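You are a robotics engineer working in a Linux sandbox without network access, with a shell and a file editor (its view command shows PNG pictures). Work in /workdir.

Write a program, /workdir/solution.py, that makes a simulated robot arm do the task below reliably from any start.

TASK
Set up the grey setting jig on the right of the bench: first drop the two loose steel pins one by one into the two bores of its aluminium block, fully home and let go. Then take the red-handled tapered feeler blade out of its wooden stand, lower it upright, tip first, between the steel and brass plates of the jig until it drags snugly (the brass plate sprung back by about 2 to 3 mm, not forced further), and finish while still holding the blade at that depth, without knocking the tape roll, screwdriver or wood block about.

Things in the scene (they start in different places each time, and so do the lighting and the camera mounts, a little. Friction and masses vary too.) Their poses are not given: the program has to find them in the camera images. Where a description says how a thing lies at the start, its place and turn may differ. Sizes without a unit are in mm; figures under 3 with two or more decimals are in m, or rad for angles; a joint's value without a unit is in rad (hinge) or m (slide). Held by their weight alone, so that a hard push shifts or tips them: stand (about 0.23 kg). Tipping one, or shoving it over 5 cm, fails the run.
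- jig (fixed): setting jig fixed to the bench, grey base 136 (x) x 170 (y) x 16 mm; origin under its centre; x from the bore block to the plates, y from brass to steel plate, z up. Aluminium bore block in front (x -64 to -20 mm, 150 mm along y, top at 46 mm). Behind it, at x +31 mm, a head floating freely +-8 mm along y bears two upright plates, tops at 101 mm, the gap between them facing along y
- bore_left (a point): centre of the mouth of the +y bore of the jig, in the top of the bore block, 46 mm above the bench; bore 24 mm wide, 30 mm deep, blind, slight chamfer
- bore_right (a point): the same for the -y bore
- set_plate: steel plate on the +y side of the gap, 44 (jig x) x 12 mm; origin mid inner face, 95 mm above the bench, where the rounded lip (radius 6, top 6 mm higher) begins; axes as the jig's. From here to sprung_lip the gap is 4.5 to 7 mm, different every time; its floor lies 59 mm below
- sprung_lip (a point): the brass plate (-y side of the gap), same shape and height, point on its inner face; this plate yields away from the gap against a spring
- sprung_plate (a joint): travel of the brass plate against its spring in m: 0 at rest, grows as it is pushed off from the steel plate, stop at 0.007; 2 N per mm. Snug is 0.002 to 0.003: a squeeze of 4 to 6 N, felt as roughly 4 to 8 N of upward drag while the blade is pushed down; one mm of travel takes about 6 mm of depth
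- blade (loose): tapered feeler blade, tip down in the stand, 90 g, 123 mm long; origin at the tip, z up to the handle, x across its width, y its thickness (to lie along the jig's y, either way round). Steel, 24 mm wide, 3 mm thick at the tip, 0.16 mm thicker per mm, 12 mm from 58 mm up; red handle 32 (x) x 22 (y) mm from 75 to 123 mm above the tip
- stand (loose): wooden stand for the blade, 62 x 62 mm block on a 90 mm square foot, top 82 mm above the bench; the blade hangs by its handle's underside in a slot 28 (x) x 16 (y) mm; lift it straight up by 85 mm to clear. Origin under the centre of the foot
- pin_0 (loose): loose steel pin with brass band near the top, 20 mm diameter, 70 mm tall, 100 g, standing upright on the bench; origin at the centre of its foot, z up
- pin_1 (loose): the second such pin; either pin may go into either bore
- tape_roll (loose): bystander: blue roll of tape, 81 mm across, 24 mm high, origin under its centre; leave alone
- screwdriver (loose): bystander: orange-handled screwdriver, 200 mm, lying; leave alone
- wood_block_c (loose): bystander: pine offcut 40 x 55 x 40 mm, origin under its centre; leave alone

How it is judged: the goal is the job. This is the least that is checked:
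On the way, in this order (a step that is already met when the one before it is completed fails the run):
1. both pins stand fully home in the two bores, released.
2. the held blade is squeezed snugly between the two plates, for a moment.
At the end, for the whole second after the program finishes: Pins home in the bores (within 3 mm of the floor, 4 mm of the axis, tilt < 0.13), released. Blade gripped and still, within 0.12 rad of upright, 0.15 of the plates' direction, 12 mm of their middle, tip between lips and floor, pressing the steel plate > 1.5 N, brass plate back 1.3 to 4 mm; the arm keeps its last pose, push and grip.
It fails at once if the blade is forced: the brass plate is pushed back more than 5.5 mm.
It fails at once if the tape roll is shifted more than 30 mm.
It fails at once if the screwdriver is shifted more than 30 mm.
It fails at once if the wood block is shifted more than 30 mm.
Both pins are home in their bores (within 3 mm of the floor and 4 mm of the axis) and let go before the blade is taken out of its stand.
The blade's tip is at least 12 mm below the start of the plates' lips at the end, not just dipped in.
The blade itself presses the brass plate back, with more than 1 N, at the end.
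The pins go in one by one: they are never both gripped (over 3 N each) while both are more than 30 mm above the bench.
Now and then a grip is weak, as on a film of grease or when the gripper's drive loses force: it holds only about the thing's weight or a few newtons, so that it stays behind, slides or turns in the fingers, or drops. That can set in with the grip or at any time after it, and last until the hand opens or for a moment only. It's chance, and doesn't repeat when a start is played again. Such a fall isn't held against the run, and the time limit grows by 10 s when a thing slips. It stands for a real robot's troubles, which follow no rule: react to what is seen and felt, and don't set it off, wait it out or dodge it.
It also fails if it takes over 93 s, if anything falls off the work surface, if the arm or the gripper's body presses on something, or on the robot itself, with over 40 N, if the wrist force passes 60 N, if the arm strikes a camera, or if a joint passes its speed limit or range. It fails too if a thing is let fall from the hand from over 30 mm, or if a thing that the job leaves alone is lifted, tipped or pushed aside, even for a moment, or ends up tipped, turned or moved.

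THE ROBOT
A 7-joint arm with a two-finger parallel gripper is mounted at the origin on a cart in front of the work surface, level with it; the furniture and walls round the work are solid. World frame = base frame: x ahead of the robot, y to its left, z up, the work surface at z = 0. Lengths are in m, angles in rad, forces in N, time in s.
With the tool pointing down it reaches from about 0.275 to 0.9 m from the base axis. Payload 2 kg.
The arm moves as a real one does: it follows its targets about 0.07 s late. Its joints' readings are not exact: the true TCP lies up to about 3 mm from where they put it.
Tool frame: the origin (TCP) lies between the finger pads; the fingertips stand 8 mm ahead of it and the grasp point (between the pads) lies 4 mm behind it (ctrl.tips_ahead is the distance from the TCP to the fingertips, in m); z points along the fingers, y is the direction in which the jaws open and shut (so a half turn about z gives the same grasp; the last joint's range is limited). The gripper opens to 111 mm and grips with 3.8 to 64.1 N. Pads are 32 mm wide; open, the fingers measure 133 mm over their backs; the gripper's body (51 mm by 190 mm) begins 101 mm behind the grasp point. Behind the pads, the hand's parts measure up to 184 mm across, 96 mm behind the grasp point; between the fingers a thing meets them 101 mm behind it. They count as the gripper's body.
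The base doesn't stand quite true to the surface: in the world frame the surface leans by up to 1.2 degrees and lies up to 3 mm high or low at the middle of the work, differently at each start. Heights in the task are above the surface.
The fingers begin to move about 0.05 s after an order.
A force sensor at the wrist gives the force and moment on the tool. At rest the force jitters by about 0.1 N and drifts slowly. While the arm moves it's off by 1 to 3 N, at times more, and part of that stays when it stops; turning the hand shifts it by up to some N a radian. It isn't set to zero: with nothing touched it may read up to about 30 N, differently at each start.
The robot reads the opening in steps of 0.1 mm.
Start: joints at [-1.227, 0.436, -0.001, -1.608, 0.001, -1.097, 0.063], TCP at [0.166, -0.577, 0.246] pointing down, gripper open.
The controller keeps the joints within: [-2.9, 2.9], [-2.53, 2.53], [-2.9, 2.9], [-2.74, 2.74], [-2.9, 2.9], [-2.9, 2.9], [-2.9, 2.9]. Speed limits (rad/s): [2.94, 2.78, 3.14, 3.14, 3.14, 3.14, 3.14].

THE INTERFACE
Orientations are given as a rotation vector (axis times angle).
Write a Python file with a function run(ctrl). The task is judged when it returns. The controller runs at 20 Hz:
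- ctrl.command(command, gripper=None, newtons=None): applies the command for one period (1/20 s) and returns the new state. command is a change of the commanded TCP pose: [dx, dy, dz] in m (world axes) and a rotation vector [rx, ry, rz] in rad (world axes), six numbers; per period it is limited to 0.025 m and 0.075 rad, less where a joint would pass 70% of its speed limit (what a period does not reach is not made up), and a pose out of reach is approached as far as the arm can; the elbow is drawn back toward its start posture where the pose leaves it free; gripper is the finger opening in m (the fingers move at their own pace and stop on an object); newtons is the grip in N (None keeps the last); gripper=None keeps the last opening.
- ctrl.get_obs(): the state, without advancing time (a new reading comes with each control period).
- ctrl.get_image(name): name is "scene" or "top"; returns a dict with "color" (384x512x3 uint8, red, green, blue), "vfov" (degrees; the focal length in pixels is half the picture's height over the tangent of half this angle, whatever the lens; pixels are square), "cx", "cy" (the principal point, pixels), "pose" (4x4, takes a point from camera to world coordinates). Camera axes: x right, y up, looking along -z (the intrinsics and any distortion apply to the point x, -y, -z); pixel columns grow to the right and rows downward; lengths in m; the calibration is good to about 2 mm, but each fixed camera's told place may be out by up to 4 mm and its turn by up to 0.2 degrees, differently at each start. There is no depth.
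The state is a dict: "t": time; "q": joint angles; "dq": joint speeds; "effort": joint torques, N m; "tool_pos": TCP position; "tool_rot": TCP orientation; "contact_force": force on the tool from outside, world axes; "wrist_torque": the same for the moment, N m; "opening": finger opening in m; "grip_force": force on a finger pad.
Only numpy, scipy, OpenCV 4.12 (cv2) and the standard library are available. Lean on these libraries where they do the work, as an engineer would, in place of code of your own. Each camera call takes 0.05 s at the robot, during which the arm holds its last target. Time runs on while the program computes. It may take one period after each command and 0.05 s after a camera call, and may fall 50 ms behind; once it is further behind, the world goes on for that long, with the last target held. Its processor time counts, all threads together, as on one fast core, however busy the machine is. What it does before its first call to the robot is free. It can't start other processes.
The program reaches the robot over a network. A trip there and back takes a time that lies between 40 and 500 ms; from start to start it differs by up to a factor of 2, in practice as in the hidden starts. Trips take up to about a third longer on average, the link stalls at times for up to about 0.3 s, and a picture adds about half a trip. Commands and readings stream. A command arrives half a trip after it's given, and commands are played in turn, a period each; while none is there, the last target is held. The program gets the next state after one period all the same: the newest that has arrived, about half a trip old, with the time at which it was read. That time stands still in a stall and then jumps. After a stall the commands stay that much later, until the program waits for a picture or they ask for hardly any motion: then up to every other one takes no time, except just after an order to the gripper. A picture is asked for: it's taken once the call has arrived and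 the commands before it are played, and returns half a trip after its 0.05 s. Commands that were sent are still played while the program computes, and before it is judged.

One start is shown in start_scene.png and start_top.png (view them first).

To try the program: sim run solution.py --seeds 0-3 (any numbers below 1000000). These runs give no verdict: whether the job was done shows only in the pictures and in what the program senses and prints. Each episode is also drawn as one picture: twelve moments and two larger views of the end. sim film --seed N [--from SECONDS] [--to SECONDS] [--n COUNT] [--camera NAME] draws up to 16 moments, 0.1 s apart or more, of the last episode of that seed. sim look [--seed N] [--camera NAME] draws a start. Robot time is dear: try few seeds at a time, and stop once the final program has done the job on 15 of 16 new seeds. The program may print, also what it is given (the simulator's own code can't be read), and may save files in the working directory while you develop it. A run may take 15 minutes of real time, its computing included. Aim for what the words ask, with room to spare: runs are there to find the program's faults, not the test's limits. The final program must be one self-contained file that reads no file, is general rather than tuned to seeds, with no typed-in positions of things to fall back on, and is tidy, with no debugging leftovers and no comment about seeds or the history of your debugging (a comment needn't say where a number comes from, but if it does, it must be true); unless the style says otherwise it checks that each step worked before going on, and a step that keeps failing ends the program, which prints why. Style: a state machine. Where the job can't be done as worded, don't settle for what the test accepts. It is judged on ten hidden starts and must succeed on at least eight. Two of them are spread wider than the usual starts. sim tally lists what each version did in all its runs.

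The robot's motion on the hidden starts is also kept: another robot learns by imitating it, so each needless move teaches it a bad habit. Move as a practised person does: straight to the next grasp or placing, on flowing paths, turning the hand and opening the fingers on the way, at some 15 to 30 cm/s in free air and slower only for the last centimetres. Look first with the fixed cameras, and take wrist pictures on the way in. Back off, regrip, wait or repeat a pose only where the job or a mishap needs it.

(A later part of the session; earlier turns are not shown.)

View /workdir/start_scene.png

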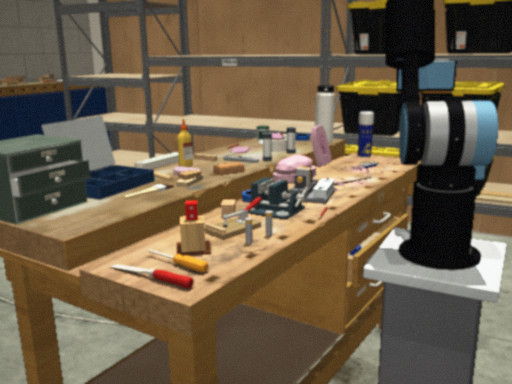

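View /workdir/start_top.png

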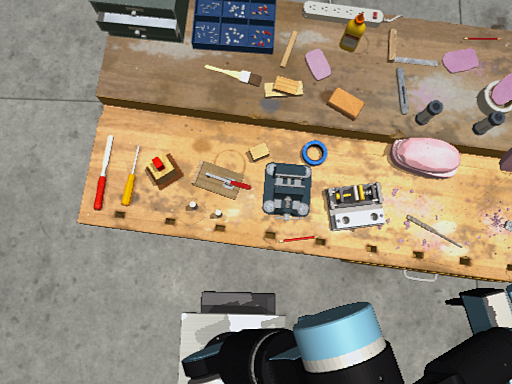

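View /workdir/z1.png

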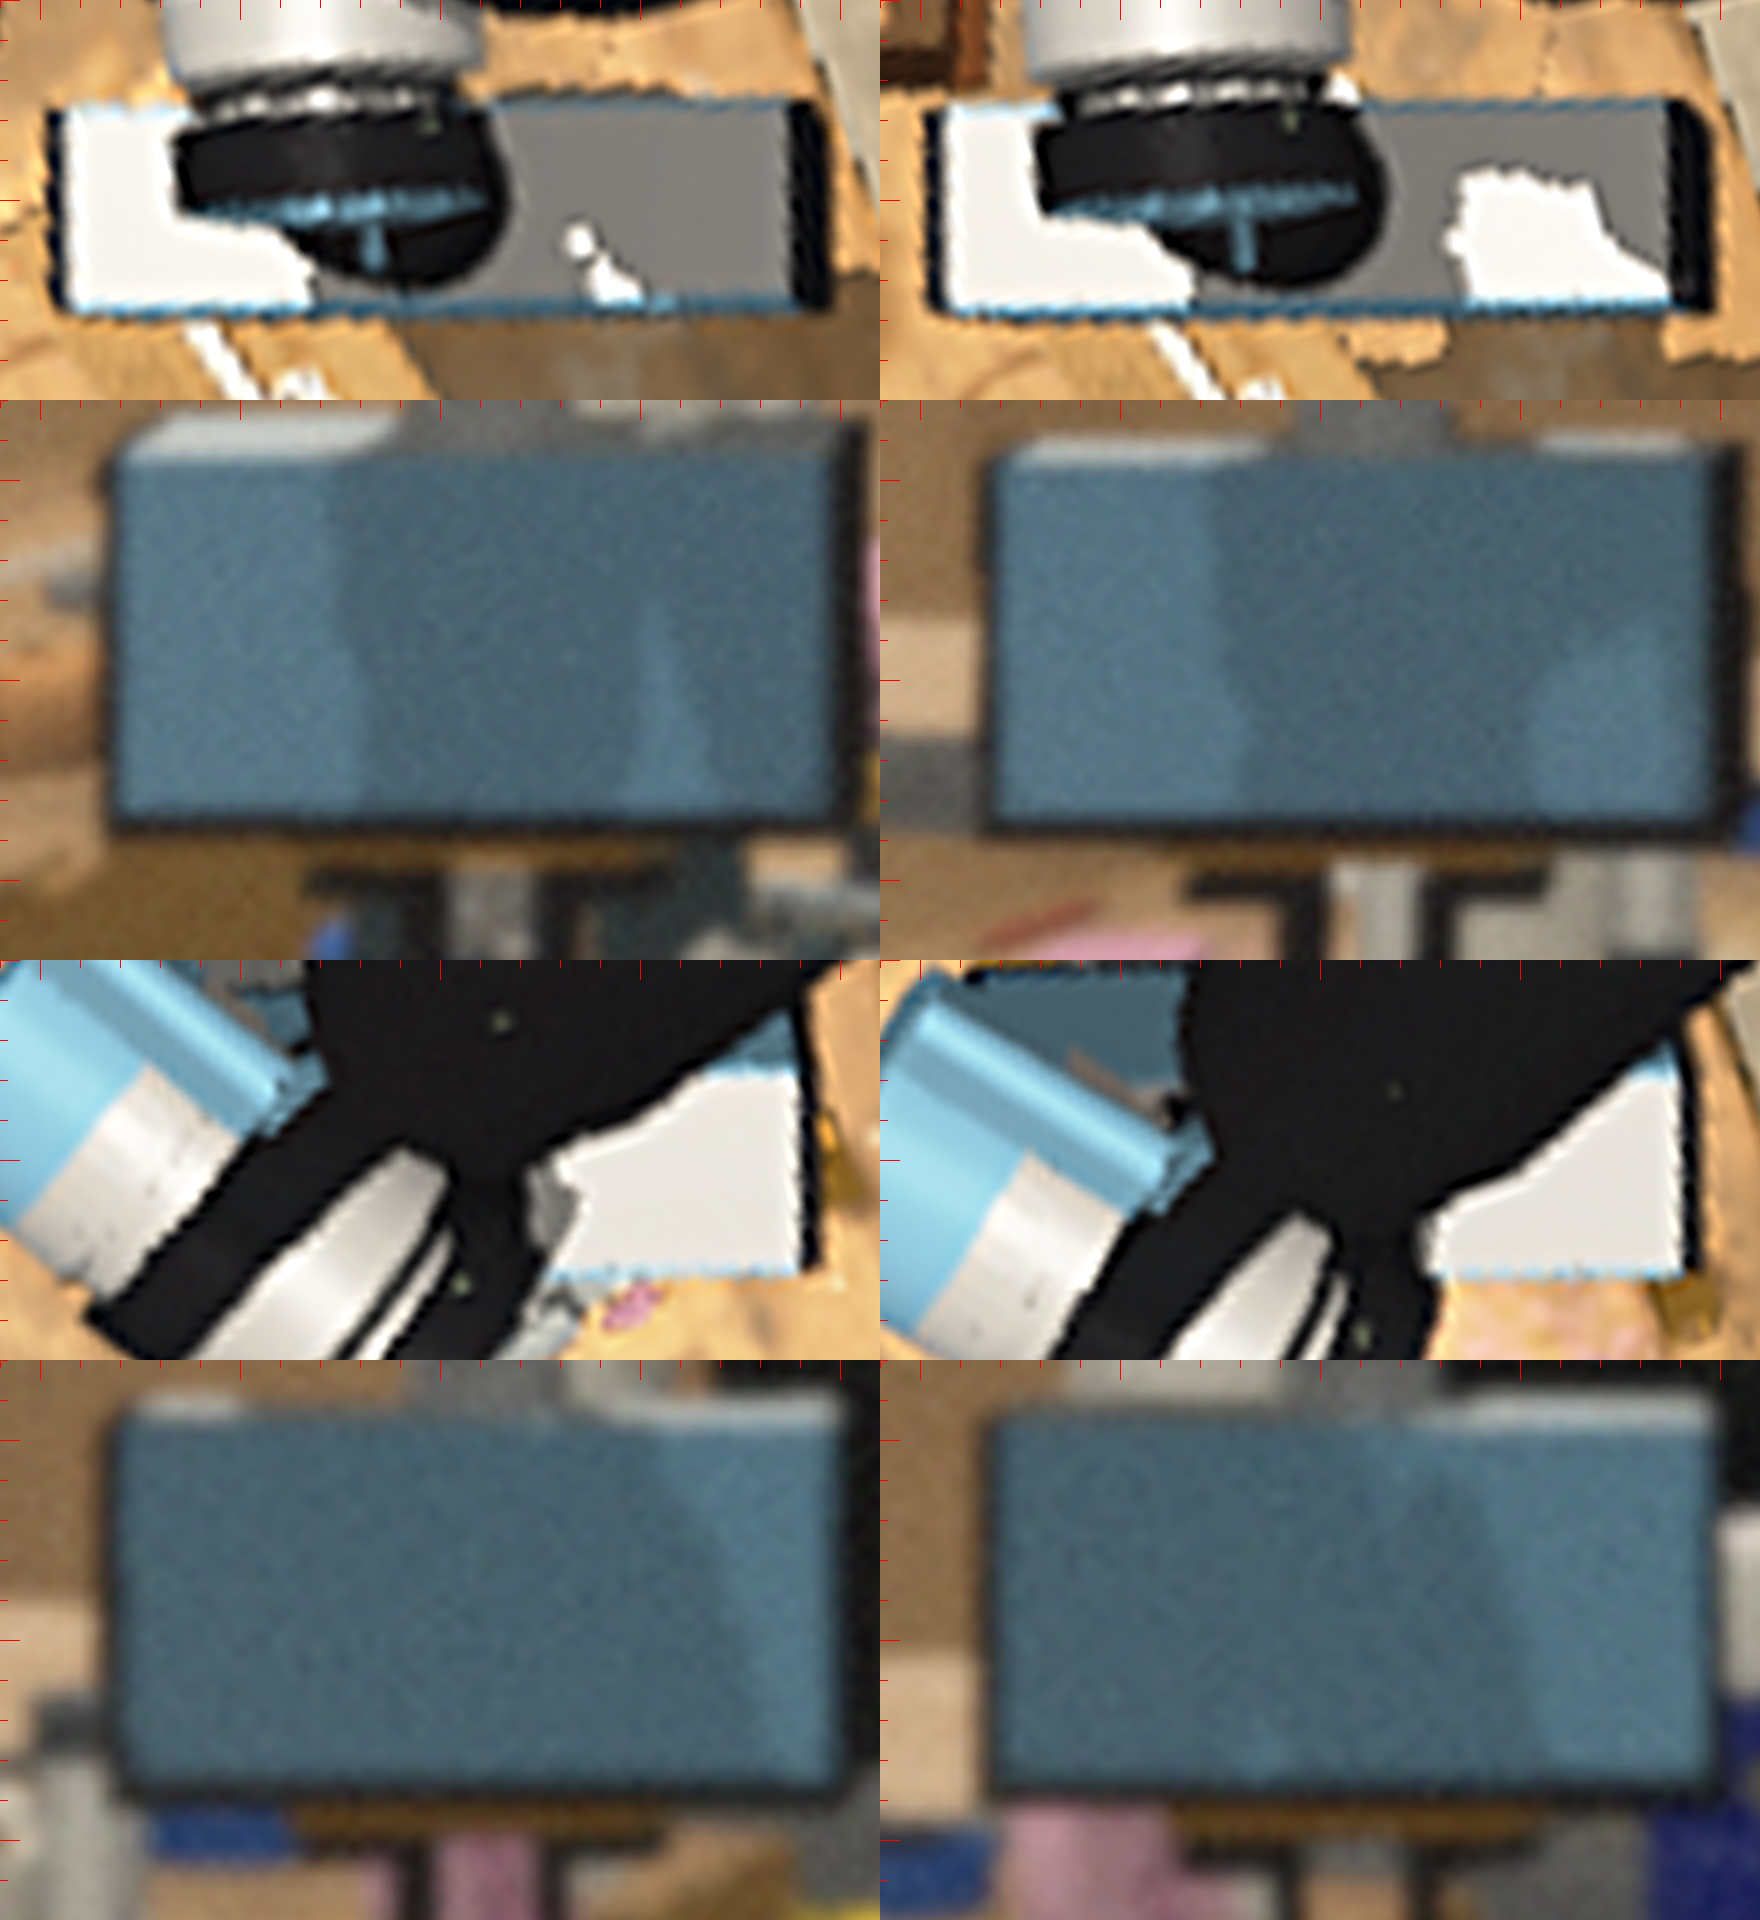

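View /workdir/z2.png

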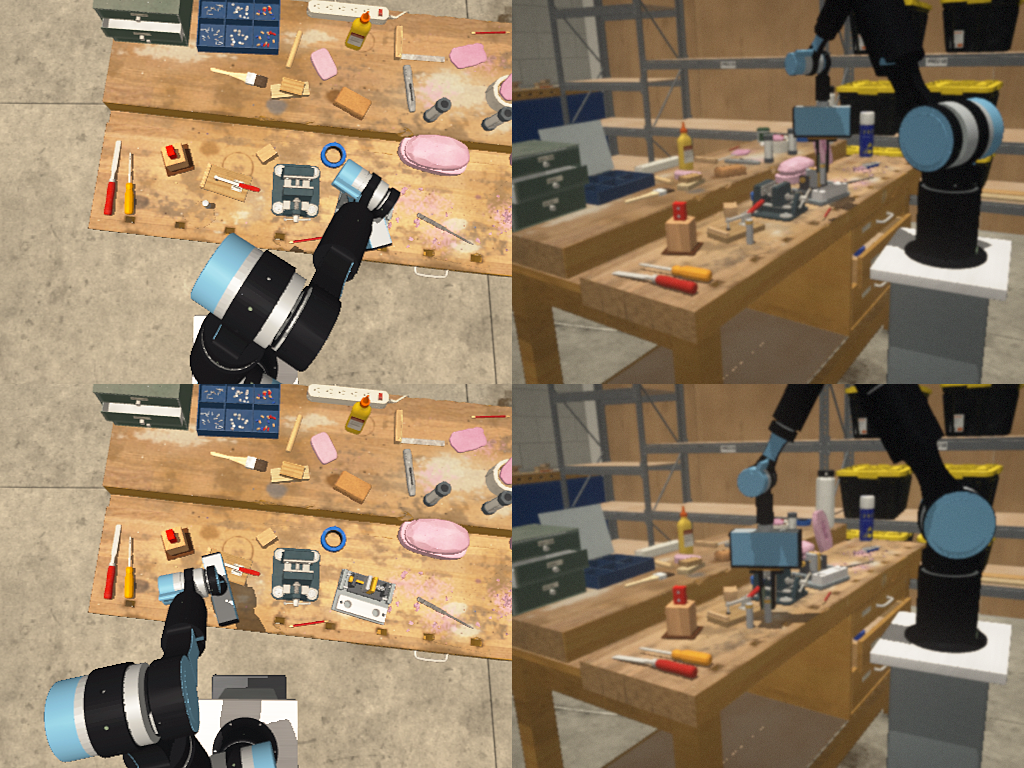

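```bash
cd /workdir; cat > p1.py <<'E'
"""Set up the setting jig: two pins into its bores, then the feeler blade between its plates.

Both fixed cameras look once at the start. Their mounting errors, and the arm's, are larger
than the play of a pin in its bore, so where the hand has to stand still they are aligned on the
gripper's body, and the things are triangulated anew in the robot's own coordinates. Depths
are found by feel. The job itself is the state machine in class Job.
"""
from dataclasses import dataclass

import cv2
import numpy as np
from scipy import ndimage, optimize
from scipy.spatial.transform import Rotation

cv2.setNumThreads(1)

DT = 0.05
UP = np.array([0.0, 0.0, 1.0])

# Sizes of the things, in m.
PIN_RADIUS, PIN_LENGTH = 0.010, 0.070
BLOCK_X, BLOCK_TOP = -0.042, 0.046
BORE_Y, BORE_DEPTH, SCREW_Y = 0.045, 0.030, 0.067
GAP_X, LIP_START, LIP_TOP = 0.031, 0.095, 0.101
BLADE_LENGTH, HANDLE_START, TAPER = 0.123, 0.075, 0.16
HANDLE_WIDTH, HANDLE_THICKNESS = 0.032, 0.022
STAND_TOP = 0.082
HANDLE_TOP = STAND_TOP + BLADE_LENGTH - HANDLE_START

# Colour mixes (red, green, blue) that fall from the inside of an edge to its outside.
BRIGHT = (0.6, 0.6, 0.6)
BLUISH = (-0.6, 0.0, 1.5)
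REDDISH = (0.3, -1.5, 0.0)
ANY_CHANGE = (0.0, 0.0, 0.0)


# ---------------------------------------------------------------------------- geometry

def unit(v):
    return v / np.linalg.norm(v, axis=-1, keepdims=True)


def heading(angle):
    return np.array([np.cos(angle), np.sin(angle), 0.0])


def bearing(v):
    return np.arctan2(v[1], v[0])


def wrap(angle, period=2 * np.pi):
    return (angle + period / 2) % period - period / 2


def about_z(angle):
    return Rotation.from_rotvec(angle * UP)


def pointing_down(yaw):
    """Tool orientation with the fingers down and the tool's x along yaw."""
    return about_z(yaw) * Rotation.from_rotvec([np.pi, 0, 0])


@dataclass
class Pose:
    pos: np.ndarray
    rot: Rotation

    def __call__(self, points):
        return self.rot.apply(points) + self.pos

    def __mul__(self, other):
        return Pose(self(other.pos), self.rot * other.rot)

    def inv(self):
        return Pose(-self.rot.inv().apply(self.pos), self.rot.inv())

    def axis(self, index):
        return self.rot.as_matrix()[:, index]


# ---------------------------------------------------------------------------- vision

class Picture:
    """One image and the camera model that came with it."""

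    def __init__(self, shot):
        self.rgb = shot["color"].astype(np.float32)
        pose = np.asarray(shot["pose"])
        self.axes, self.eye = pose[:3, :3] * [1, -1, -1], pose[:3, 3]
        self.focal = self.rgb.shape[0] / 2 / np.tan(np.radians(shot["vfov"]) / 2)
        self.centre = np.array([shot["cx"], shot["cy"]])

    def project(self, points):
        local = (points - self.eye) @ self.axes
        return self.centre + self.focal * local[..., :2] / local[..., 2:]

    def ray(self, pixel):
        return unit(self.axes @ np.append((pixel - self.centre) / self.focal, 1.0))

    def at_height(self, pixel, z):
        ray = self.ray(pixel)
        return self.eye + ray * (z - self.eye[2]) / ray[2]

    def redness(self):
        red, green, blue = cv2.split(self.rgb)
        return (red - np.maximum(green, blue)) / (red + 20)

    def greyness(self):
        """About 1 on steel and 0 on wood, in light or shade."""
        red, _, blue = cv2.split(self.rgb)
        ratio = (blue + 2) / (red + 2)
        wood = np.median(ratio[(ratio < 0.68) & (red > 120)][::7])
        return np.clip((ratio / wood - 1.15) / 0.5, 0, 1)


def sample(image, pixels, method=cv2.INTER_LINEAR):
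    grid = np.asarray(pixels, np.float32)
    flat = grid.reshape(-1, grid.shape[-2], 2)
    values = cv2.remap(image, flat, None, method, borderMode=cv2.BORDER_REPLICATE)
    return values.reshape(grid.shape[:-1] + image.shape[2:])


def work_grid(z, step):
    """Points at height z over the area ahead of the robot that the arm can reach."""
    x, y = np.meshgrid(np.arange(0.25, 0.88, step), np.arange(-0.68, 0.62, step), indexing="ij")
    return np.dstack([x, y, np.full_like(x, z)])


def line(a, b, outward, mix=ANY_CHANGE):
    """An outline is an array of rows: point, tangent, outward direction, colour mix."""
    a, b = np.array(a, float), np.array(b, float)
    count = max(3, int(np.linalg.norm(b - a) / 0.003))
    points = np.linspace(a, b, count + 2)[1:-1]
    return np.hstack([points, np.tile([*unit(b - a), *outward, *mix], (count, 1))])


def rectangle(centre, half_u, half_v, mix=ANY_CHANGE):
    c, u, v = np.array([centre, half_u, half_v], float)
    return np.vstack([line(c + side - along, c + side + along, unit(side), mix)
                      for side, along in ((u, v), (-u, v), (v, u), (-v, u))])


def circle(centre, radius, mix=ANY_CHANGE, count=24):
    out = np.array([heading(a) for a in np.arange(count) * 2 * np.pi / count])
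    return np.hstack([centre + radius * out, np.cross(UP, out), out, np.tile(mix, (count, 1))])


def facing(outline, eye):
    """The part of an outline whose outward side is turned to the eye."""
    return outline[np.sum((eye - outline[:, :3]) * outline[:, 6:9], axis=1) > 0]


def box(centre, half_x, half_y, low, high, eye, mix=ANY_CHANGE):
    """Silhouette of an upright box for an eye above it."""
    u, v = np.array([half_x, 0, 0]), np.array([0, half_y, 0])
    foot, head = np.array([*centre, low]), np.array([*centre, high])
    top = rectangle(head, u, v, mix)
    parts = [facing(rectangle(foot, u, v, mix), eye),
             top[np.sum((eye - top[:, :3]) * top[:, 6:9], axis=1) <= 0]]
    for a in (u, -u):
        for b in (v, -v):
            if ((eye - foot - a) @ a > 0) != ((eye - foot - b) @ b > 0):
                parts.append(line(foot + a + b, head + a + b, unit(a) + unit(b), mix))
    return np.vstack(parts)


@dataclass
class Match:
    shift: np.ndarray     # pixels
    turn: float           # about the model's z
    seen: np.ndarray      # edge contrast, 0 to 1, at each point of the outline


def match_outline(picture, outline, pose, reach, max_turn=0.0):
    """Shift (by up to reach pixels) and turn that lay an outline on the picture's edges."""
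    points, mix = outline[:, :3], outline[:, 9:]
    pixels = picture.project(pose(points))

    def image_rate(direction):
        return (picture.project(pose(points + 1e-3 * direction)) - pixels) * 1e3

    tangent = image_rate(outline[:, 3:6])
    weight = np.linalg.norm(tangent, axis=1)
    normal = unit(tangent[:, ::-1] * [1, -1])
    normal *= np.sign(np.sum(normal * image_rate(outline[:, 6:9]), axis=1, keepdims=True))
    rate = np.column_stack([normal, np.sum(normal * image_rate(np.cross(UP, points)), axis=1)])

    per_pixel = 8
    half = int((1.5 * reach + max_turn * np.abs(rate[:, 2]).max() + 2) * per_pixel)
    steps = np.arange(-half - per_pixel // 2, half + per_pixel // 2 + 1) / per_pixel
    colours = sample(picture.rgb, pixels[:, None] + steps[:, None] * normal[:, None], cv2.INTER_CUBIC)
    fall = colours[:, :-per_pixel] - colours[:, per_pixel:]
    contrast = np.where(mix.any(axis=1, keepdims=True),
                        np.maximum(np.einsum("nsc,nc->ns", fall, mix), 0), np.linalg.norm(fall, axis=2))
    contrast = ndimage.gaussian_filter1d(contrast / (contrast + 50), 0.3 * per_pixel, axis=1)
    rows = np.arange(len(points))

    def seen(trials):
        at = np.clip(trials @ rate.T * per_pixel + half, 0, 2 * half - 1)
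        low = at.astype(int)
        return contrast[rows, low] * (low + 1 - at) + contrast[rows, low + 1] * (at - low)

    best, span = np.zeros(3), np.array([reach, reach, max_turn])
    counts = np.array([int(3 * reach) + 1] * 2 + [7 if max_turn else 1])
    for _ in range(5):
        axes = [np.linspace(-s, s, n) for s, n in zip(span, counts)]
        trials = best + np.stack(np.meshgrid(*axes), axis=-1).reshape(-1, 3)
        best = trials[np.argmax(seen(trials) @ weight)]
        span, counts = 2 * span / np.maximum(counts - 1, 1), np.minimum(counts, 5)
    return Match(best[:2], best[2], seen(best))


def settle_outline(picture, outline_for, pose, mark, reach, max_turn):
    """Move a pose over the bench until its outline fits; mark is the point whose height is kept."""
    for _ in range(2):
        match = match_outline(picture, outline_for(pose.inv()(picture.eye)), pose, reach, max_turn)
        point = picture.at_height(picture.project(pose(mark)) + match.shift, pose(mark)[2])
        rot = pose.rot * about_z(match.turn)
        pose, reach, max_turn = Pose(point - rot.apply(mark), rot), 1.4, max_turn / 3
    return pose, match


@dataclass
class Sighting:
    """Where a marked point of a thing shows in each camera, and the thing's turn."""
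    pixels: dict
    yaw: float = 0.0


def block_outline(_eye):
    dark = -np.array(BRIGHT)
    parts = [rectangle((BLOCK_X, 0, BLOCK_TOP), (0.022, 0, 0), (0, 0.075, 0), (0, 0.3, 1.5))]
    for side in (1, -1):
        parts.append(circle((BLOCK_X, side * BORE_Y, BLOCK_TOP), 0.0125, dark))
        parts.append(circle((BLOCK_X, side * SCREW_Y, BLOCK_TOP), 0.004, dark, 10))
    return np.vstack(parts)


def jig_side_outline(eye):
    return np.vstack([rectangle((BLOCK_X, 0, BLOCK_TOP), (0.022, 0, 0), (0, 0.075, 0), (0, 0.3, 1.5)),
                      facing(rectangle((0, 0, 0), (0.068, 0, 0), (0, 0.085, 0), (-0.6, 0, 0.3)), eye)])


def find_jig(top, scene):
    """Sighting of the middle of the bore block's top, or None."""
    step = 0.006
    grid = work_grid(BLOCK_TOP, step)
    red, _, blue = cv2.split(sample(cv2.GaussianBlur(top.rgb, (0, 0), 0.8), top.project(grid)))
    plan = cv2.merge([blue, np.clip(red - blue, 0, 80)])
    x, y = np.mgrid[-17:18, -17:18] * step
    best = (-1.0,)
    for yaw in np.radians(np.arange(-180, 180, 8)):
        u, v = x * np.cos(yaw) + y * np.sin(yaw), np.abs(y * np.cos(yaw) - x * np.sin(yaw))
        model = np.full(x.shape + (2,), (115, 80), np.float32)
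        model[(np.abs(u) < 0.068) & (v < 0.085)] = (130, 10)
        model[(np.abs(u - GAP_X) < 0.032) & (v < 0.07)] = (70, 20)
        model[(np.abs(u - BLOCK_X) < 0.022) & (v < 0.075)] = (210, 10)
        model[np.hypot(u - BLOCK_X, v - BORE_Y) < 0.012] = (130, 10)
        _, score, _, (col, row) = cv2.minMaxLoc(cv2.matchTemplate(plan, model, cv2.TM_CCOEFF_NORMED))
        best = max(best, (score, yaw, row + 17, col + 17))
    score, yaw, row, col = best
    mark = np.array([BLOCK_X, 0, BLOCK_TOP])
    pose = Pose(grid[row, col] * [1, 1, 0], about_z(yaw))
    pose, match = settle_outline(top, block_outline, pose, mark, 3.0, 0.12)
    side = match_outline(scene, jig_side_outline(pose.inv()(scene.eye)), pose, 7.0)
    DBG('jig',score,match.seen.mean(),side.seen.mean(),side.shift,pose.pos) #DBG
    if match.seen.mean() < 0.25:
        return None
    return Sighting({"top": top.project(pose(mark)), "scene": scene.project(pose(mark)) + side.shift},
                    bearing(pose.axis(0)))


def handle_outline(eye):
    return box((0, 0), HANDLE_WIDTH / 2, HANDLE_THICKNESS / 2, STAND_TOP, HANDLE_TOP, eye, REDDISH)


def stand_outline(eye):
    return np.vstack([handle_outline(eye),
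                      rectangle((0, 0, STAND_TOP), (0.031, 0, 0), (0, 0.031, 0), BRIGHT),
                      facing(rectangle((0, 0, 0), (0.045, 0, 0), (0, 0.045, 0), -np.array(BRIGHT)), eye)])


def find_standing_blade(top, scene):
    """Sighting of the top of the red handle as it hangs in the stand, or None."""
    _, _, stats, centres = cv2.connectedComponentsWithStats((top.redness() > 0.55).astype(np.uint8))
    scene_red = scene.redness()
    mark = HANDLE_TOP * UP
    best_score, best = 0.4, None
    for area, centre in zip(stats[1:, cv2.CC_STAT_AREA], centres[1:]):
        middle = top.at_height(centre, (STAND_TOP + HANDLE_TOP) / 2)
        near = scene.project(middle) + np.mgrid[-4:5, -4:5].T
        if not 45 < area < 260 or np.mean(sample(scene_red, near) > 0.5) < 0.3:
            continue
        for yaw in np.radians(np.arange(-90, 90, 15)):
            pose = Pose(middle * [1, 1, 0], about_z(yaw))
            eye = pose.inv()(top.eye)
            seen = match_outline(top, stand_outline(eye), pose, 1.7).seen
            score = (seen.mean() + seen[:len(handle_outline(eye))].mean()) / 2
            if score > best_score:
                best_score, best = score, pose
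    if best is None:
        return None
    pose, _ = settle_outline(top, stand_outline, best, mark, 1.7, 0.15)
    pose, _ = settle_outline(top, handle_outline, pose, mark, 1.4, 0.0)
    side = match_outline(scene, handle_outline(pose.inv()(scene.eye)), pose, 8.0)
    DBG('blade',best_score,side.seen.mean(),side.shift,pose.pos) #DBG
    return Sighting({"top": top.project(pose(mark)), "scene": scene.project(pose(mark)) + side.shift},
                    bearing(pose.axis(0)))


def column_score(scene, grey, foot):
    """How well the side view shows an upright grey column of a pin's size near foot."""
    across = unit(np.cross(UP, foot - scene.eye))
    offsets, heights = np.meshgrid(np.arange(-15, 16) * 0.002, np.linspace(0.008, 0.05, 10))
    pixels = scene.project(foot + offsets[..., None] * across + heights[..., None] * UP)
    steel, colour = sample(grey, pixels), sample(scene.rgb, pixels)
    scores = []
    for i in range(8, 23):
        body = colour[:, i - 3:i + 4]
        tone = body.mean(axis=(0, 1))
        spread = np.linalg.norm(body - tone, axis=2).mean()
        sides = np.minimum(np.linalg.norm(colour[:, [i - 8, i + 8]] - tone, axis=2), 60).mean(axis=0)
        scores.append(steel[:, i - 3:i + 4].mean() * (sides.min() - spread) / 50)
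    return max(scores)


def find_standing_pins(top, scene):
    """Pixels, in the top view, of the heads of pins that stand on the bench; the surest first."""
    grey, scene_grey = top.greyness(), scene.greyness()
    pale = grey * top.rgb[..., 2]
    blobs = cv2.GaussianBlur(pale, (0, 0), 1.8) - cv2.GaussianBlur(pale, (0, 0), 4.0)
    peaks = np.argwhere((blobs == cv2.dilate(blobs, np.ones((7, 7)))) & (blobs > 18))[:, ::-1]
    mark = PIN_LENGTH * UP
    head = circle(mark, PIN_RADIUS, (0, 0, 1.5))
    found = []
    for pixel in peaks:
        pose = Pose(top.at_height(pixel, PIN_LENGTH) - mark, about_z(0))
        if pose.pos[0] < 0.25 or np.linalg.norm(pose.pos) > 0.85:
            continue
        alone = 1 - sample(grey, top.project(pose(mark + 0.024 * head[:, 6:9]))).mean()
        if alone < 0.4:
            continue
        pose, match = settle_outline(top, lambda _eye: head, pose, mark, 1.7, 0.0)
        roundness = np.sort(match.seen)[:12].mean()
        column = column_score(scene, scene_grey, pose.pos)
        found.append((roundness * alone + 0.5 * column, top.project(pose(mark))))
        DBG('pin',found[-1][0],roundness,alone,column,pose.pos) if found[-1][0]>.35 else 0 #DBG
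    return [pixel for score, pixel in sorted(found, key=lambda f: -f[0]) if score > 0.5]


def find_hand(name, picture, tool):
    """Pixels by which the gripper's body shows away from where the joints put it, or None."""
    half_x, half_y, back, front = 0.025, 0.090, -0.205, -0.115
    if name == "top":
        ends = [line((-half_x, s * half_y, back), (half_x, s * half_y, back), (0, s, 0), BRIGHT) for s in (1, -1)]
        sides = [line((s * half_x, e * 0.04, back), (s * half_x, e * half_y, back), (s, 0, 0))
                 for s in (1, -1) for e in (1, -1)]
    else:
        x = np.copysign(half_x, tool.inv()(picture.eye)[0])
        ends = [line((x, s * half_y, back), (x, s * half_y, front), (0, s, 0), BLUISH) for s in (1, -1)]
        sides = [line((x, -half_y, front), (x, half_y, front), (0, 0, 1), BLUISH)]
    match = match_outline(picture, np.vstack(ends + sides), tool, 6.0)
    seen = [part.mean() for part in np.split(match.seen, np.cumsum([len(e) for e in ends + sides])[:-1])]
    DBG('hand',name,match.shift,np.round(seen,2)) #DBG
    return match.shift if min(max(seen[:2]), max(seen[2:])) > 0.25 else None
def DBG(*a): print(*[np.round(x,4) if isinstance(x,(float,np.floating,np.ndarray)) else x for x in a]) #DBG
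E
cat > t1.py <<'E'
from lib import *
import time,sys
from p1 import *
def draw(pic,outline,pose,shift,c,w,h,k):
    u,v=pic.project(c).round().astype(int)
    a=cv2.resize(pic.rgb[v-h:v+h,u-w:u+w,::-1].astype('u1'),None,fx=k,fy=k,interpolation=cv2.INTER_CUBIC)
    for p in (pic.project(pose(outline[:,:3]))+shift-[u-w,v-h]+.5)*k: cv2.circle(a,tuple(p.astype(int)),1,(0,255,0),-1)
    return a
if __name__=='__main__':
  o=[]
  for s in range(20):
    d=load(s);top,sc=Picture(d['top'][0]),Picture(d['scene'][0]);print('--',s)
    t=[time.process_time()]
    j=find_jig(top,sc);t.append(time.process_time());b=find_standing_blade(top,sc);t.append(time.process_time());p=find_standing_pins(top,sc);t.append(time.process_time())
    if s<2:print(np.diff(t))
    J=Pose(top.at_height(j.pixels['top'],BLOCK_TOP)-about_z(j.yaw).apply([BLOCK_X,0,BLOCK_TOP]),about_z(j.yaw));m=J([BLOCK_X,0,BLOCK_TOP])
    B=Pose(top.at_height(b.pixels['top'],HANDLE_TOP)*[1,1,0],about_z(b.yaw))
    o+=[np.hstack([draw(top,block_outline(0),J,0,m,30,20,4),draw(sc,jig_side_outline(J.inv()(sc.eye)),J,j.pixels['scene']-sc.project(m),m,30,20,4),
      draw(top,stand_outline(B.inv()(top.eye)),B,0,B([0,0,.06]),25,20,4),draw(sc,handle_outline(B.inv()(sc.eye)),B,b.pixels['scene']-sc.project(B(HANDLE_TOP*UP)),B([0,0,.1]),20,20,4)])]
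  grid(o,2)
  log,ims=pickle.load(open('ex1.pkl','rb'))
  for k,(t,s,ob,_) in ims.items():
    T=Pose(ob['tool_pos'],Rotation.from_rotvec(ob['tool_rot']));print(k);find_hand('top',Picture(t),T);find_hand('scene',Picture(s),T)
E
OPENBLAS_NUM_THREADS=1 python3 t1.py
```

View /workdir/z1.png

```text
-- 0
jig 0.8038 0.6961 0.384 [2.2917 1.8333] [ 0.4724 -0.3685  0.    ]
blade 0.6076 0.3191 [ 3.8333 -0.6667] [0.6437 0.2258 0.    ]
pin 0.3587 0.4028 0.8907 -0.0 [0.6804 0.4027 0.    ]
pin 0.3867 0.1594 0.7401 0.5374 [ 0.6813 -0.2783  0.    ]
pin 0.4879 0.0402 0.7702 0.9138 [ 0.6573 -0.2358  0.    ]
pin 0.5019 0.1646 0.9026 0.7067 [ 0.5354 -0.4851  0.    ]
pin 1.1105 0.6424 0.9991 0.9371 [0.4943 0.1247 0.    ]
pin 0.3821 0.2649 0.4393 0.5315 [ 0.4933 -0.408   0.    ]
pin 0.4492 0.1559 0.4384 0.7618 [ 0.4788 -0.2081  0.    ]
pin 1.1296 0.6698 0.9869 0.9372 [0.4674 0.0661 0.    ]
pin 0.406 0.353 0.5115 0.4508 [ 0.4474 -0.1539  0.    ]
[0.1875 0.1094 0.2454]
-- 1
jig 0.7543 0.6856 0.3565 [-1.2083  0.7917] [ 0.4415 -0.4113  0.    ]
blade 0.5698 0.3957 [-1.1667  2.5   ] [ 0.6716  0.251  -0.    ]
pin 0.4496 0.0595 0.7547 0.8093 [ 0.6647 -0.2259  0.    ]
pin 1.0735 0.5881 1.0 0.9708 [0.4663 0.1045 0.    ]
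pin 1.1059 0.5987 0.997 1.018 [0.4608 0.2097 0.    ]
pin 0.4071 0.1039 0.5415 0.7018 [ 0.4488 -0.1219  0.    ]
pin 0.4082 0.3806 0.5544 0.3943 [ 0.4053 -0.4807  0.    ]
[0.1886 0.0985 0.3055]
-- 2
jig 0.8056 0.6857 0.356 [0.1667 4.125 ] [ 0.4585 -0.3783  0.    ]
blade 0.6239 0.3633 [1.2083 1.2083] [0.6587 0.2254 0.    ]
pin 0.3584 0.4058 0.8832 -0.0 [0.6805 0.403  0.    ]
pin 0.4312 0.0694 0.7745 0.7549 [ 0.6325 -0.22    0.    ]
pin 0.4507 0.3667 0.547 0.5002 [ 0.5902 -0.2165  0.    ]
pin 0.4894 0.2304 0.9038 0.5624 [ 0.5349 -0.4839  0.    ]
pin 0.3779 0.0913 0.7432 0.6202 [ 0.5063 -0.3851  0.    ]
pin 0.3905 0.1209 0.5692 0.6434 [ 0.4954 -0.4617 -0.    ]
pin 0.9456 0.6112 0.9745 0.6998 [0.5052 0.177  0.    ]
pin 0.3893 0.1672 0.4439 0.6303 [ 0.4771 -0.4192  0.    ]
pin 0.8764 0.6275 0.9996 0.4983 [0.4905 0.1085 0.    ]
-- 3
jig 0.8322 0.6858 0.4197 [-1.25   0.625] [ 0.4719 -0.3865  0.    ]
blade 0.6097 0.4004 [-2.0417 -1.2917] [0.6293 0.2419 0.    ]
pin 0.3785 0.2128 0.7883 0.4215 [ 0.6855 -0.2572  0.    ]
pin 1.0158 0.6142 0.9995 0.8039 [0.4757 0.0614 0.    ]
pin 1.0935 0.6115 0.9608 1.012 [0.4685 0.2517 0.    ]
pin 0.3793 0.1208 0.5433 0.6272 [ 0.4484 -0.1301  0.    ]
-- 4
jig 0.8067 0.6914 0.4417 [-2.0417 -2.25  ] [ 0.4469 -0.3808  0.    ]
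blade 0.6025 0.4655 [-1.9167 -1.    ] [0.4961 0.3415 0.    ]
pin 0.5345 0.1991 0.7945 0.7525 [ 0.6737 -0.2535  0.    ]
pin 0.3648 0.4013 0.8946 0.0116 [0.6723 0.3988 0.    ]
pin 0.4107 0.1363 0.9086 0.5739 [ 0.5277 -0.5331  0.    ]
pin 0.4943 0.1764 0.827 0.6968 [ 0.5282 -0.4845  0.    ]
pin 0.3527 0.0712 0.6924 0.6068 [ 0.5097 -0.5096  0.    ]
pin 0.3683 0.1756 0.8462 0.4394 [ 0.5054 -0.5914  0.    ]
pin 0.4257 0.1027 0.7716 0.6929 [ 0.5023 -0.5562  0.    ]
pin 1.0156 0.6099 0.9329 0.8932 [ 0.46   -0.0216  0.    ]
pin 1.1777 0.6564 1.0 1.0426 [0.4454 0.1489 0.    ]
-- 5
jig 0.7902 0.7229 0.451 [-1.875   0.7083] [ 0.4567 -0.3976  0.    ]
blade 0.6049 0.3724 [-2.1667 -2.4167] [0.6359 0.292  0.    ]
pin 0.4573 0.029 0.7727 0.8699 [ 0.6561 -0.2324  0.    ]
pin 0.4277 0.1686 0.8602 0.5653 [ 0.529 -0.484  0.   ]
pin 0.3792 0.1836 0.8807 0.4351 [ 0.5283 -0.53    0.    ]
pin 0.4048 0.1916 0.5758 0.589 [ 0.507  -0.4413  0.    ]
pin 0.3585 0.1654 0.4396 0.5715 [ 0.4853 -0.4328  0.    ]
pin 0.9576 0.7096 0.9688 0.5402 [ 0.4481 -0.0288  0.    ]
pin 1.011 0.6999 1.0 0.6221 [0.4013 0.1399 0.    ]
-- 6
jig 0.7804 0.6724 0.3872 [-0.625  -1.0833] [ 0.5334 -0.4344  0.    ]
blade 0.5305 0.4376 [-1.3333 -1.    ] [0.6761 0.2317 0.    ]
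pin 0.46 0.285 0.8232 0.4509 [ 0.699  -0.2878  0.    ]
pin 0.3833 0.2816 0.7396 0.3501 [ 0.5871 -0.3583  0.    ]
pin 0.3964 0.0334 0.7271 0.7442 [ 0.5744 -0.5087  0.    ]
pin 0.6626 0.6398 0.937 0.1262 [0.4647 0.0378 0.    ]
pin 1.1206 0.6638 1.0 0.9135 [0.4379 0.1155 0.    ]
-- 7
jig 0.784 0.7197 0.3963 [1.2083 2.3333] [ 0.5175 -0.4259  0.    ]
blade 0.5881 0.3996 [ 2.25   -1.9167] [0.6273 0.2903 0.    ]
pin 0.4943 0.1632 0.7734 0.7363 [ 0.6726 -0.2488  0.    ]
pin 0.351 0.3881 0.8979 0.005 [0.678  0.4042 0.    ]
pin 0.4793 0.0557 0.7746 0.8724 [ 0.6482 -0.2384  0.    ]
pin 0.8474 0.6092 0.9797 0.5012 [0.4681 0.0473 0.    ]
pin 0.8954 0.6246 1.0 0.5415 [0.4611 0.1207 0.    ]
-- 8
jig 0.7998 0.7125 0.4636 [-1.375  -1.4167] [ 0.4698 -0.4007  0.    ]
blade 0.5919 0.3954 [-1.6667 -1.0833] [ 0.6247  0.2569 -0.    ]
pin 0.5591 0.3854 0.8185 0.4872 [ 0.6933 -0.2959  0.    ]
pin 0.4185 0.0284 0.7863 0.7924 [ 0.6757 -0.2394  0.    ]
pin 0.4307 0.05 0.7533 0.786 [ 0.6575 -0.2435  0.    ]
pin 0.475 0.1755 0.9004 0.6338 [ 0.5306 -0.5339  0.    ]
pin 0.3819 0.1497 0.7794 0.5305 [ 0.5316 -0.4868 -0.    ]
pin 0.4124 0.1499 0.9739 0.5328 [0.4532 0.0017 0.    ]
pin 1.1489 0.7293 0.9858 0.86 [0.4342 0.226  0.    ]
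pin 1.2367 0.7389 0.9651 1.047 [0.4197 0.0378 0.    ]
-- 9
jig 0.8011 0.7193 0.42 [1.7083 0.625 ] [ 0.5262 -0.3704  0.    ]
blade 0.5925 0.3938 [1.75   3.0417] [0.6772 0.2441 0.    ]
pin 0.398 0.1889 0.809 0.4905 [ 0.6658 -0.262   0.    ]
pin 0.3568 0.0302 0.7609 0.6677 [ 0.6429 -0.2078  0.    ]
pin 1.0798 0.674 0.9995 0.8123 [0.4776 0.175  0.    ]
pin 1.0856 0.6693 0.9999 0.8327 [0.4732 0.1055 0.    ]
pin 0.358 0.4034 0.5809 0.2473 [ 0.4802 -0.437   0.    ]
pin 0.3856 0.1315 0.5805 0.6185 [ 0.4465 -0.1109  0.    ]
-- 10
jig 0.7962 0.7314 0.3955 [-0.0833  0.2917] [ 0.427  -0.3854  0.    ]
blade 0.5522 0.4056 [ 0.75 -0.75] [ 0.6056  0.2314 -0.    ]
pin 0.4287 0.1301 0.7772 0.6552 [ 0.6754 -0.2436  0.    ]
pin 0.464 0.1439 0.7851 0.7019 [ 0.6581 -0.257   0.    ]
pin 0.4853 0.1268 0.7955 0.7689 [ 0.4733 -0.5222  0.    ]
pin 0.4333 0.0951 0.859 0.7033 [ 0.4811 -0.5636  0.    ]
pin 1.0331 0.5656 0.9581 0.9825 [0.4928 0.2379 0.    ]
pin 0.371 0.0527 0.6203 0.6765 [ 0.4751 -0.4268  0.    ]
pin 0.396 0.0761 0.5749 0.7044 [ 0.4558 -0.4582  0.    ]
pin 0.428 0.037 0.7004 0.8041 [ 0.4598 -0.5292  0.    ]
pin 0.4466 0.144 0.9719 0.6133 [0.457  0.0051 0.    ]
pin 0.9646 0.4697 0.9467 1.04 [0.4417 0.0419 0.    ]
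-- 11
jig 0.7438 0.7137 0.2899 [-0.7083  0.3333] [ 0.4248 -0.3879  0.    ]
blade 0.5946 0.3012 [-2.4167  1.875 ] [0.6327 0.2844 0.    ]
pin 0.3711 0.0868 0.6227 0.6342 [ 0.6693 -0.2334  0.    ]
pin 0.4674 0.3816 0.5585 0.5084 [ 0.5817 -0.2163  0.    ]
pin 0.3679 0.152 0.9398 0.4502 [ 0.5259 -0.5324  0.    ]
pin 0.9315 0.6141 0.9622 0.6813 [0.4964 0.2269 0.    ]
pin 0.4589 0.1199 0.8033 0.7251 [ 0.4736 -0.533   0.    ]
pin 0.3659 0.0755 0.8712 0.6003 [ 0.4742 -0.5661  0.    ]
pin 0.3616 0.0008 0.7245 0.722 [ 0.4545 -0.5279  0.    ]
pin 0.8089 0.5805 0.9354 0.5317 [0.4404 0.0372 0.    ]
-- 12
jig 0.7756 0.6893 0.3936 [ 0.25   -1.8333] [ 0.5232 -0.4071  0.    ]
blade 0.5924 0.4691 [ 0.875  -0.0417] [ 0.5076  0.2418 -0.    ]
pin 0.3528 0.3933 0.8972 -0.0 [0.6735 0.4025 0.    ]
pin 0.5104 0.2232 0.8117 0.6584 [ 0.6703 -0.2555  0.    ]
pin 0.4605 0.1972 0.7773 0.6145 [ 0.6594 -0.2527  0.    ]
pin 0.7752 0.6818 1.0 0.1868 [0.4722 0.0612 0.    ]
pin 1.1091 0.6849 1.0 0.8484 [0.4235 0.1399 0.    ]
-- 13
jig 0.7978 0.7123 0.4349 [ 1.25   -0.2917] [ 0.4436 -0.41    0.    ]
blade 0.6363 0.4097 [ 1.875 -1.   ] [ 0.5635  0.2715 -0.    ]
pin 0.5184 0.1692 0.8126 0.7619 [ 0.6536 -0.2665  0.    ]
pin 1.1149 0.6358 1.0 0.9582 [0.4974 0.1376 0.    ]
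pin 0.4013 0.0678 0.5366 0.7298 [ 0.4786 -0.4876  0.    ]
pin 0.5175 0.1452 0.8196 0.7971 [ 0.4835 -0.5159  0.    ]
pin 1.116 0.6476 1.0 0.9369 [0.4675 0.0999 0.    ]
pin 0.3936 0.1101 0.5583 0.6642 [ 0.4522 -0.1276  0.    ]
-- 14
jig 0.7245 0.6509 0.2939 [-1.4583  0.0833] [ 0.4743 -0.3841  0.    ]
blade 0.6007 0.3688 [-1.125   0.5833] [0.595  0.2751 0.    ]
pin 0.3564 0.3989 0.8936 -0.0 [0.6683 0.4044 0.    ]
pin 0.5265 0.1728 0.7919 0.7794 [ 0.65   -0.2524  0.    ]
pin 0.3517 0.1494 0.9351 0.4241 [ 0.531 -0.53   0.   ]
pin 1.0926 0.6489 1.0 0.8874 [0.4283 0.151  0.    ]
pin 1.0107 0.6012 0.9832 0.8392 [0.4152 0.0952 0.    ]
-- 15
jig 0.7497 0.6968 0.3754 [0.5417 3.5   ] [ 0.529  -0.3937  0.    ]
blade 0.4778 0.3939 [2.625  0.2083] [ 0.6471  0.3    -0.    ]
pin 0.5238 0.2556 0.618 0.7317 [ 0.555  -0.4292  0.    ]
pin 1.1489 0.674 0.9633 0.9994 [0.5153 0.2598 0.    ]
pin 1.1235 0.6685 1.0 0.91 [0.4306 0.1611 0.    ]
-- 16
jig 0.7927 0.7028 0.4605 [-1.      0.5833] [ 0.4614 -0.3965  0.    ]
blade 0.6118 0.4092 [-2.      2.4583] [ 0.6588  0.249  -0.    ]
pin 0.4964 0.1044 0.7812 0.8298 [ 0.6699 -0.2334  0.    ]
pin 0.4288 0.06 0.74 0.7689 [ 0.6514 -0.2459  0.    ]
pin 0.9163 0.5676 0.9617 0.7409 [0.5687 0.2187 0.    ]
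pin 0.5113 0.157 0.9082 0.7374 [ 0.5331 -0.4926  0.    ]
pin 0.4479 0.1541 0.9256 0.6106 [ 0.5326 -0.5388  0.    ]
pin 0.3725 0.121 0.4888 0.6267 [ 0.4682 -0.0961  0.    ]
pin 1.1018 0.6879 1.0 0.8278 [0.4683 0.0954 0.    ]
-- 17
jig 0.8075 0.6686 0.3615 [-2.1667  0.7083] [ 0.477  -0.3609  0.    ]
blade 0.4825 0.3877 [-2.2917 -2.2083] [0.6225 0.2468 0.    ]
pin 0.5033 0.1911 0.8093 0.6973 [ 0.6691 -0.2676  0.    ]
pin 0.4346 0.0161 0.811 0.843 [ 0.6634 -0.2279  0.    ]
pin 0.38 0.1154 0.9777 0.5344 [ 0.5288 -0.4827  0.    ]
pin 0.5541 0.1343 0.6911 0.9225 [ 0.5227 -0.4283 -0.    ]
pin 0.4565 0.2214 0.4701 0.7048 [ 0.51   -0.3899  0.    ]
pin 1.0762 0.5852 0.9975 0.9849 [0.4793 0.1649 0.    ]
pin 0.9774 0.5275 0.9537 0.9485 [ 0.437  -0.0132  0.    ]
-- 18
jig 0.8179 0.7034 0.4235 [1.5    1.0833] [ 0.4476 -0.383   0.    ]
blade 0.5286 0.4471 [1.75  0.125] [0.5036 0.2777 0.    ]
pin 0.5259 0.127 0.7641 0.8576 [ 0.6684 -0.2535  0.    ]
pin 0.3575 0.1387 0.7695 0.5015 [ 0.6649 -0.2946  0.    ]
pin 0.494 0.0596 0.7844 0.8943 [ 0.6494 -0.237   0.    ]
pin 0.4673 0.0395 0.7753 0.8733 [ 0.6382 -0.2365 -0.    ]
pin 0.401 0.1251 0.947 0.565 [ 0.5298 -0.5291  0.    ]
pin 0.3557 0.0437 0.5338 0.6648 [ 0.488  -0.4583  0.    ]
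pin 0.6689 0.59 0.9042 0.2708 [0.4624 0.0336 0.    ]
pin 1.0873 0.5981 0.9958 0.9835 [0.4287 0.1016 0.    ]
-- 19
jig 0.8122 0.7443 0.3951 [0.2917 0.8333] [ 0.447 -0.386  0.   ]
blade 0.5337 0.4025 [ 0.8333 -1.    ] [0.5064 0.2476 0.    ]
pin 0.4516 0.1763 0.7962 0.6225 [ 0.6756 -0.2851  0.    ]
pin 0.4738 0.0649 0.7726 0.8472 [ 0.6742 -0.2428  0.    ]
pin 0.4175 0.162 0.9573 0.5248 [ 0.533  -0.5259  0.    ]
pin 0.3845 0.4409 0.6914 0.1594 [ 0.5122 -0.3238  0.    ]
pin 0.4193 0.0966 0.9154 0.6616 [ 0.4807 -0.5599  0.    ]
pin 1.032 0.5892 1.0 0.8856 [0.4879 0.1424 0.    ]
pin 0.3517 0.0255 0.5139 0.6772 [ 0.4478 -0.1214  0.    ]
pin 1.1403 0.6238 0.9991 1.0341 [0.4052 0.1842 0.    ]
start
hand top [1.5 0.5] [0.01 0.63 0.02 0.05 0.01 0.37]
hand scene [2.4583 0.8333] [0.49 0.38 0.34]
above
hand top [ 0.2083 -0.9583] [0.73 0.8  0.65 0.72 0.54 0.59]
hand scene [ 3.     -0.0833] [0.42 0.47 0.46]
down
hand top [ 0.1667 -0.8333] [0.72 0.82 0.48 0.71 0.52 0.59]
hand scene [ 2.8333 -0.4583] [0.41 0.47 0.46]
grip
hand top [ 0.2083 -0.7083] [0.72 0.82 0.5  0.7  0.53 0.59]
hand scene [ 3.125  -0.2083] [0.4  0.48 0.46]
up
hand top [ 0.25   -0.9583] [0.73 0.79 0.78 0.68 0.58 0.59]
hand scene [ 3.125 -0.125] [0.39 0.47 0.45]
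over
hand top [ 0.4583 -0.5   ] [0.84 0.1  0.59 0.25 0.66 0.22]
hand scene [2.9167 0.5   ] [0.47 0.44 0.42]
hover
hand top [ 0.375  -0.4583] [0.84 0.1  0.58 0.27 0.48 0.28]
hand scene [3.    0.125] [0.46 0.41 0.4 ]
hover2
hand top [ 0.25   -0.4167] [0.84 0.04 0.62 0.2  0.29 0.38]
hand scene [2.25 0.25] [0.37 0.39 0.42]
touch
hand top [ 0.4167 -0.375 ] [0.84 0.09 0.6  0.2  0.28 0.33]
hand scene [2.6667 0.625 ] [0.45 0.4  0.45]
in
hand top [ 0.4167 -0.25  ] [0.84 0.05 0.64 0.19 0.17 0.36]
hand scene [2.5   0.375] [0.4  0.3  0.44]
```

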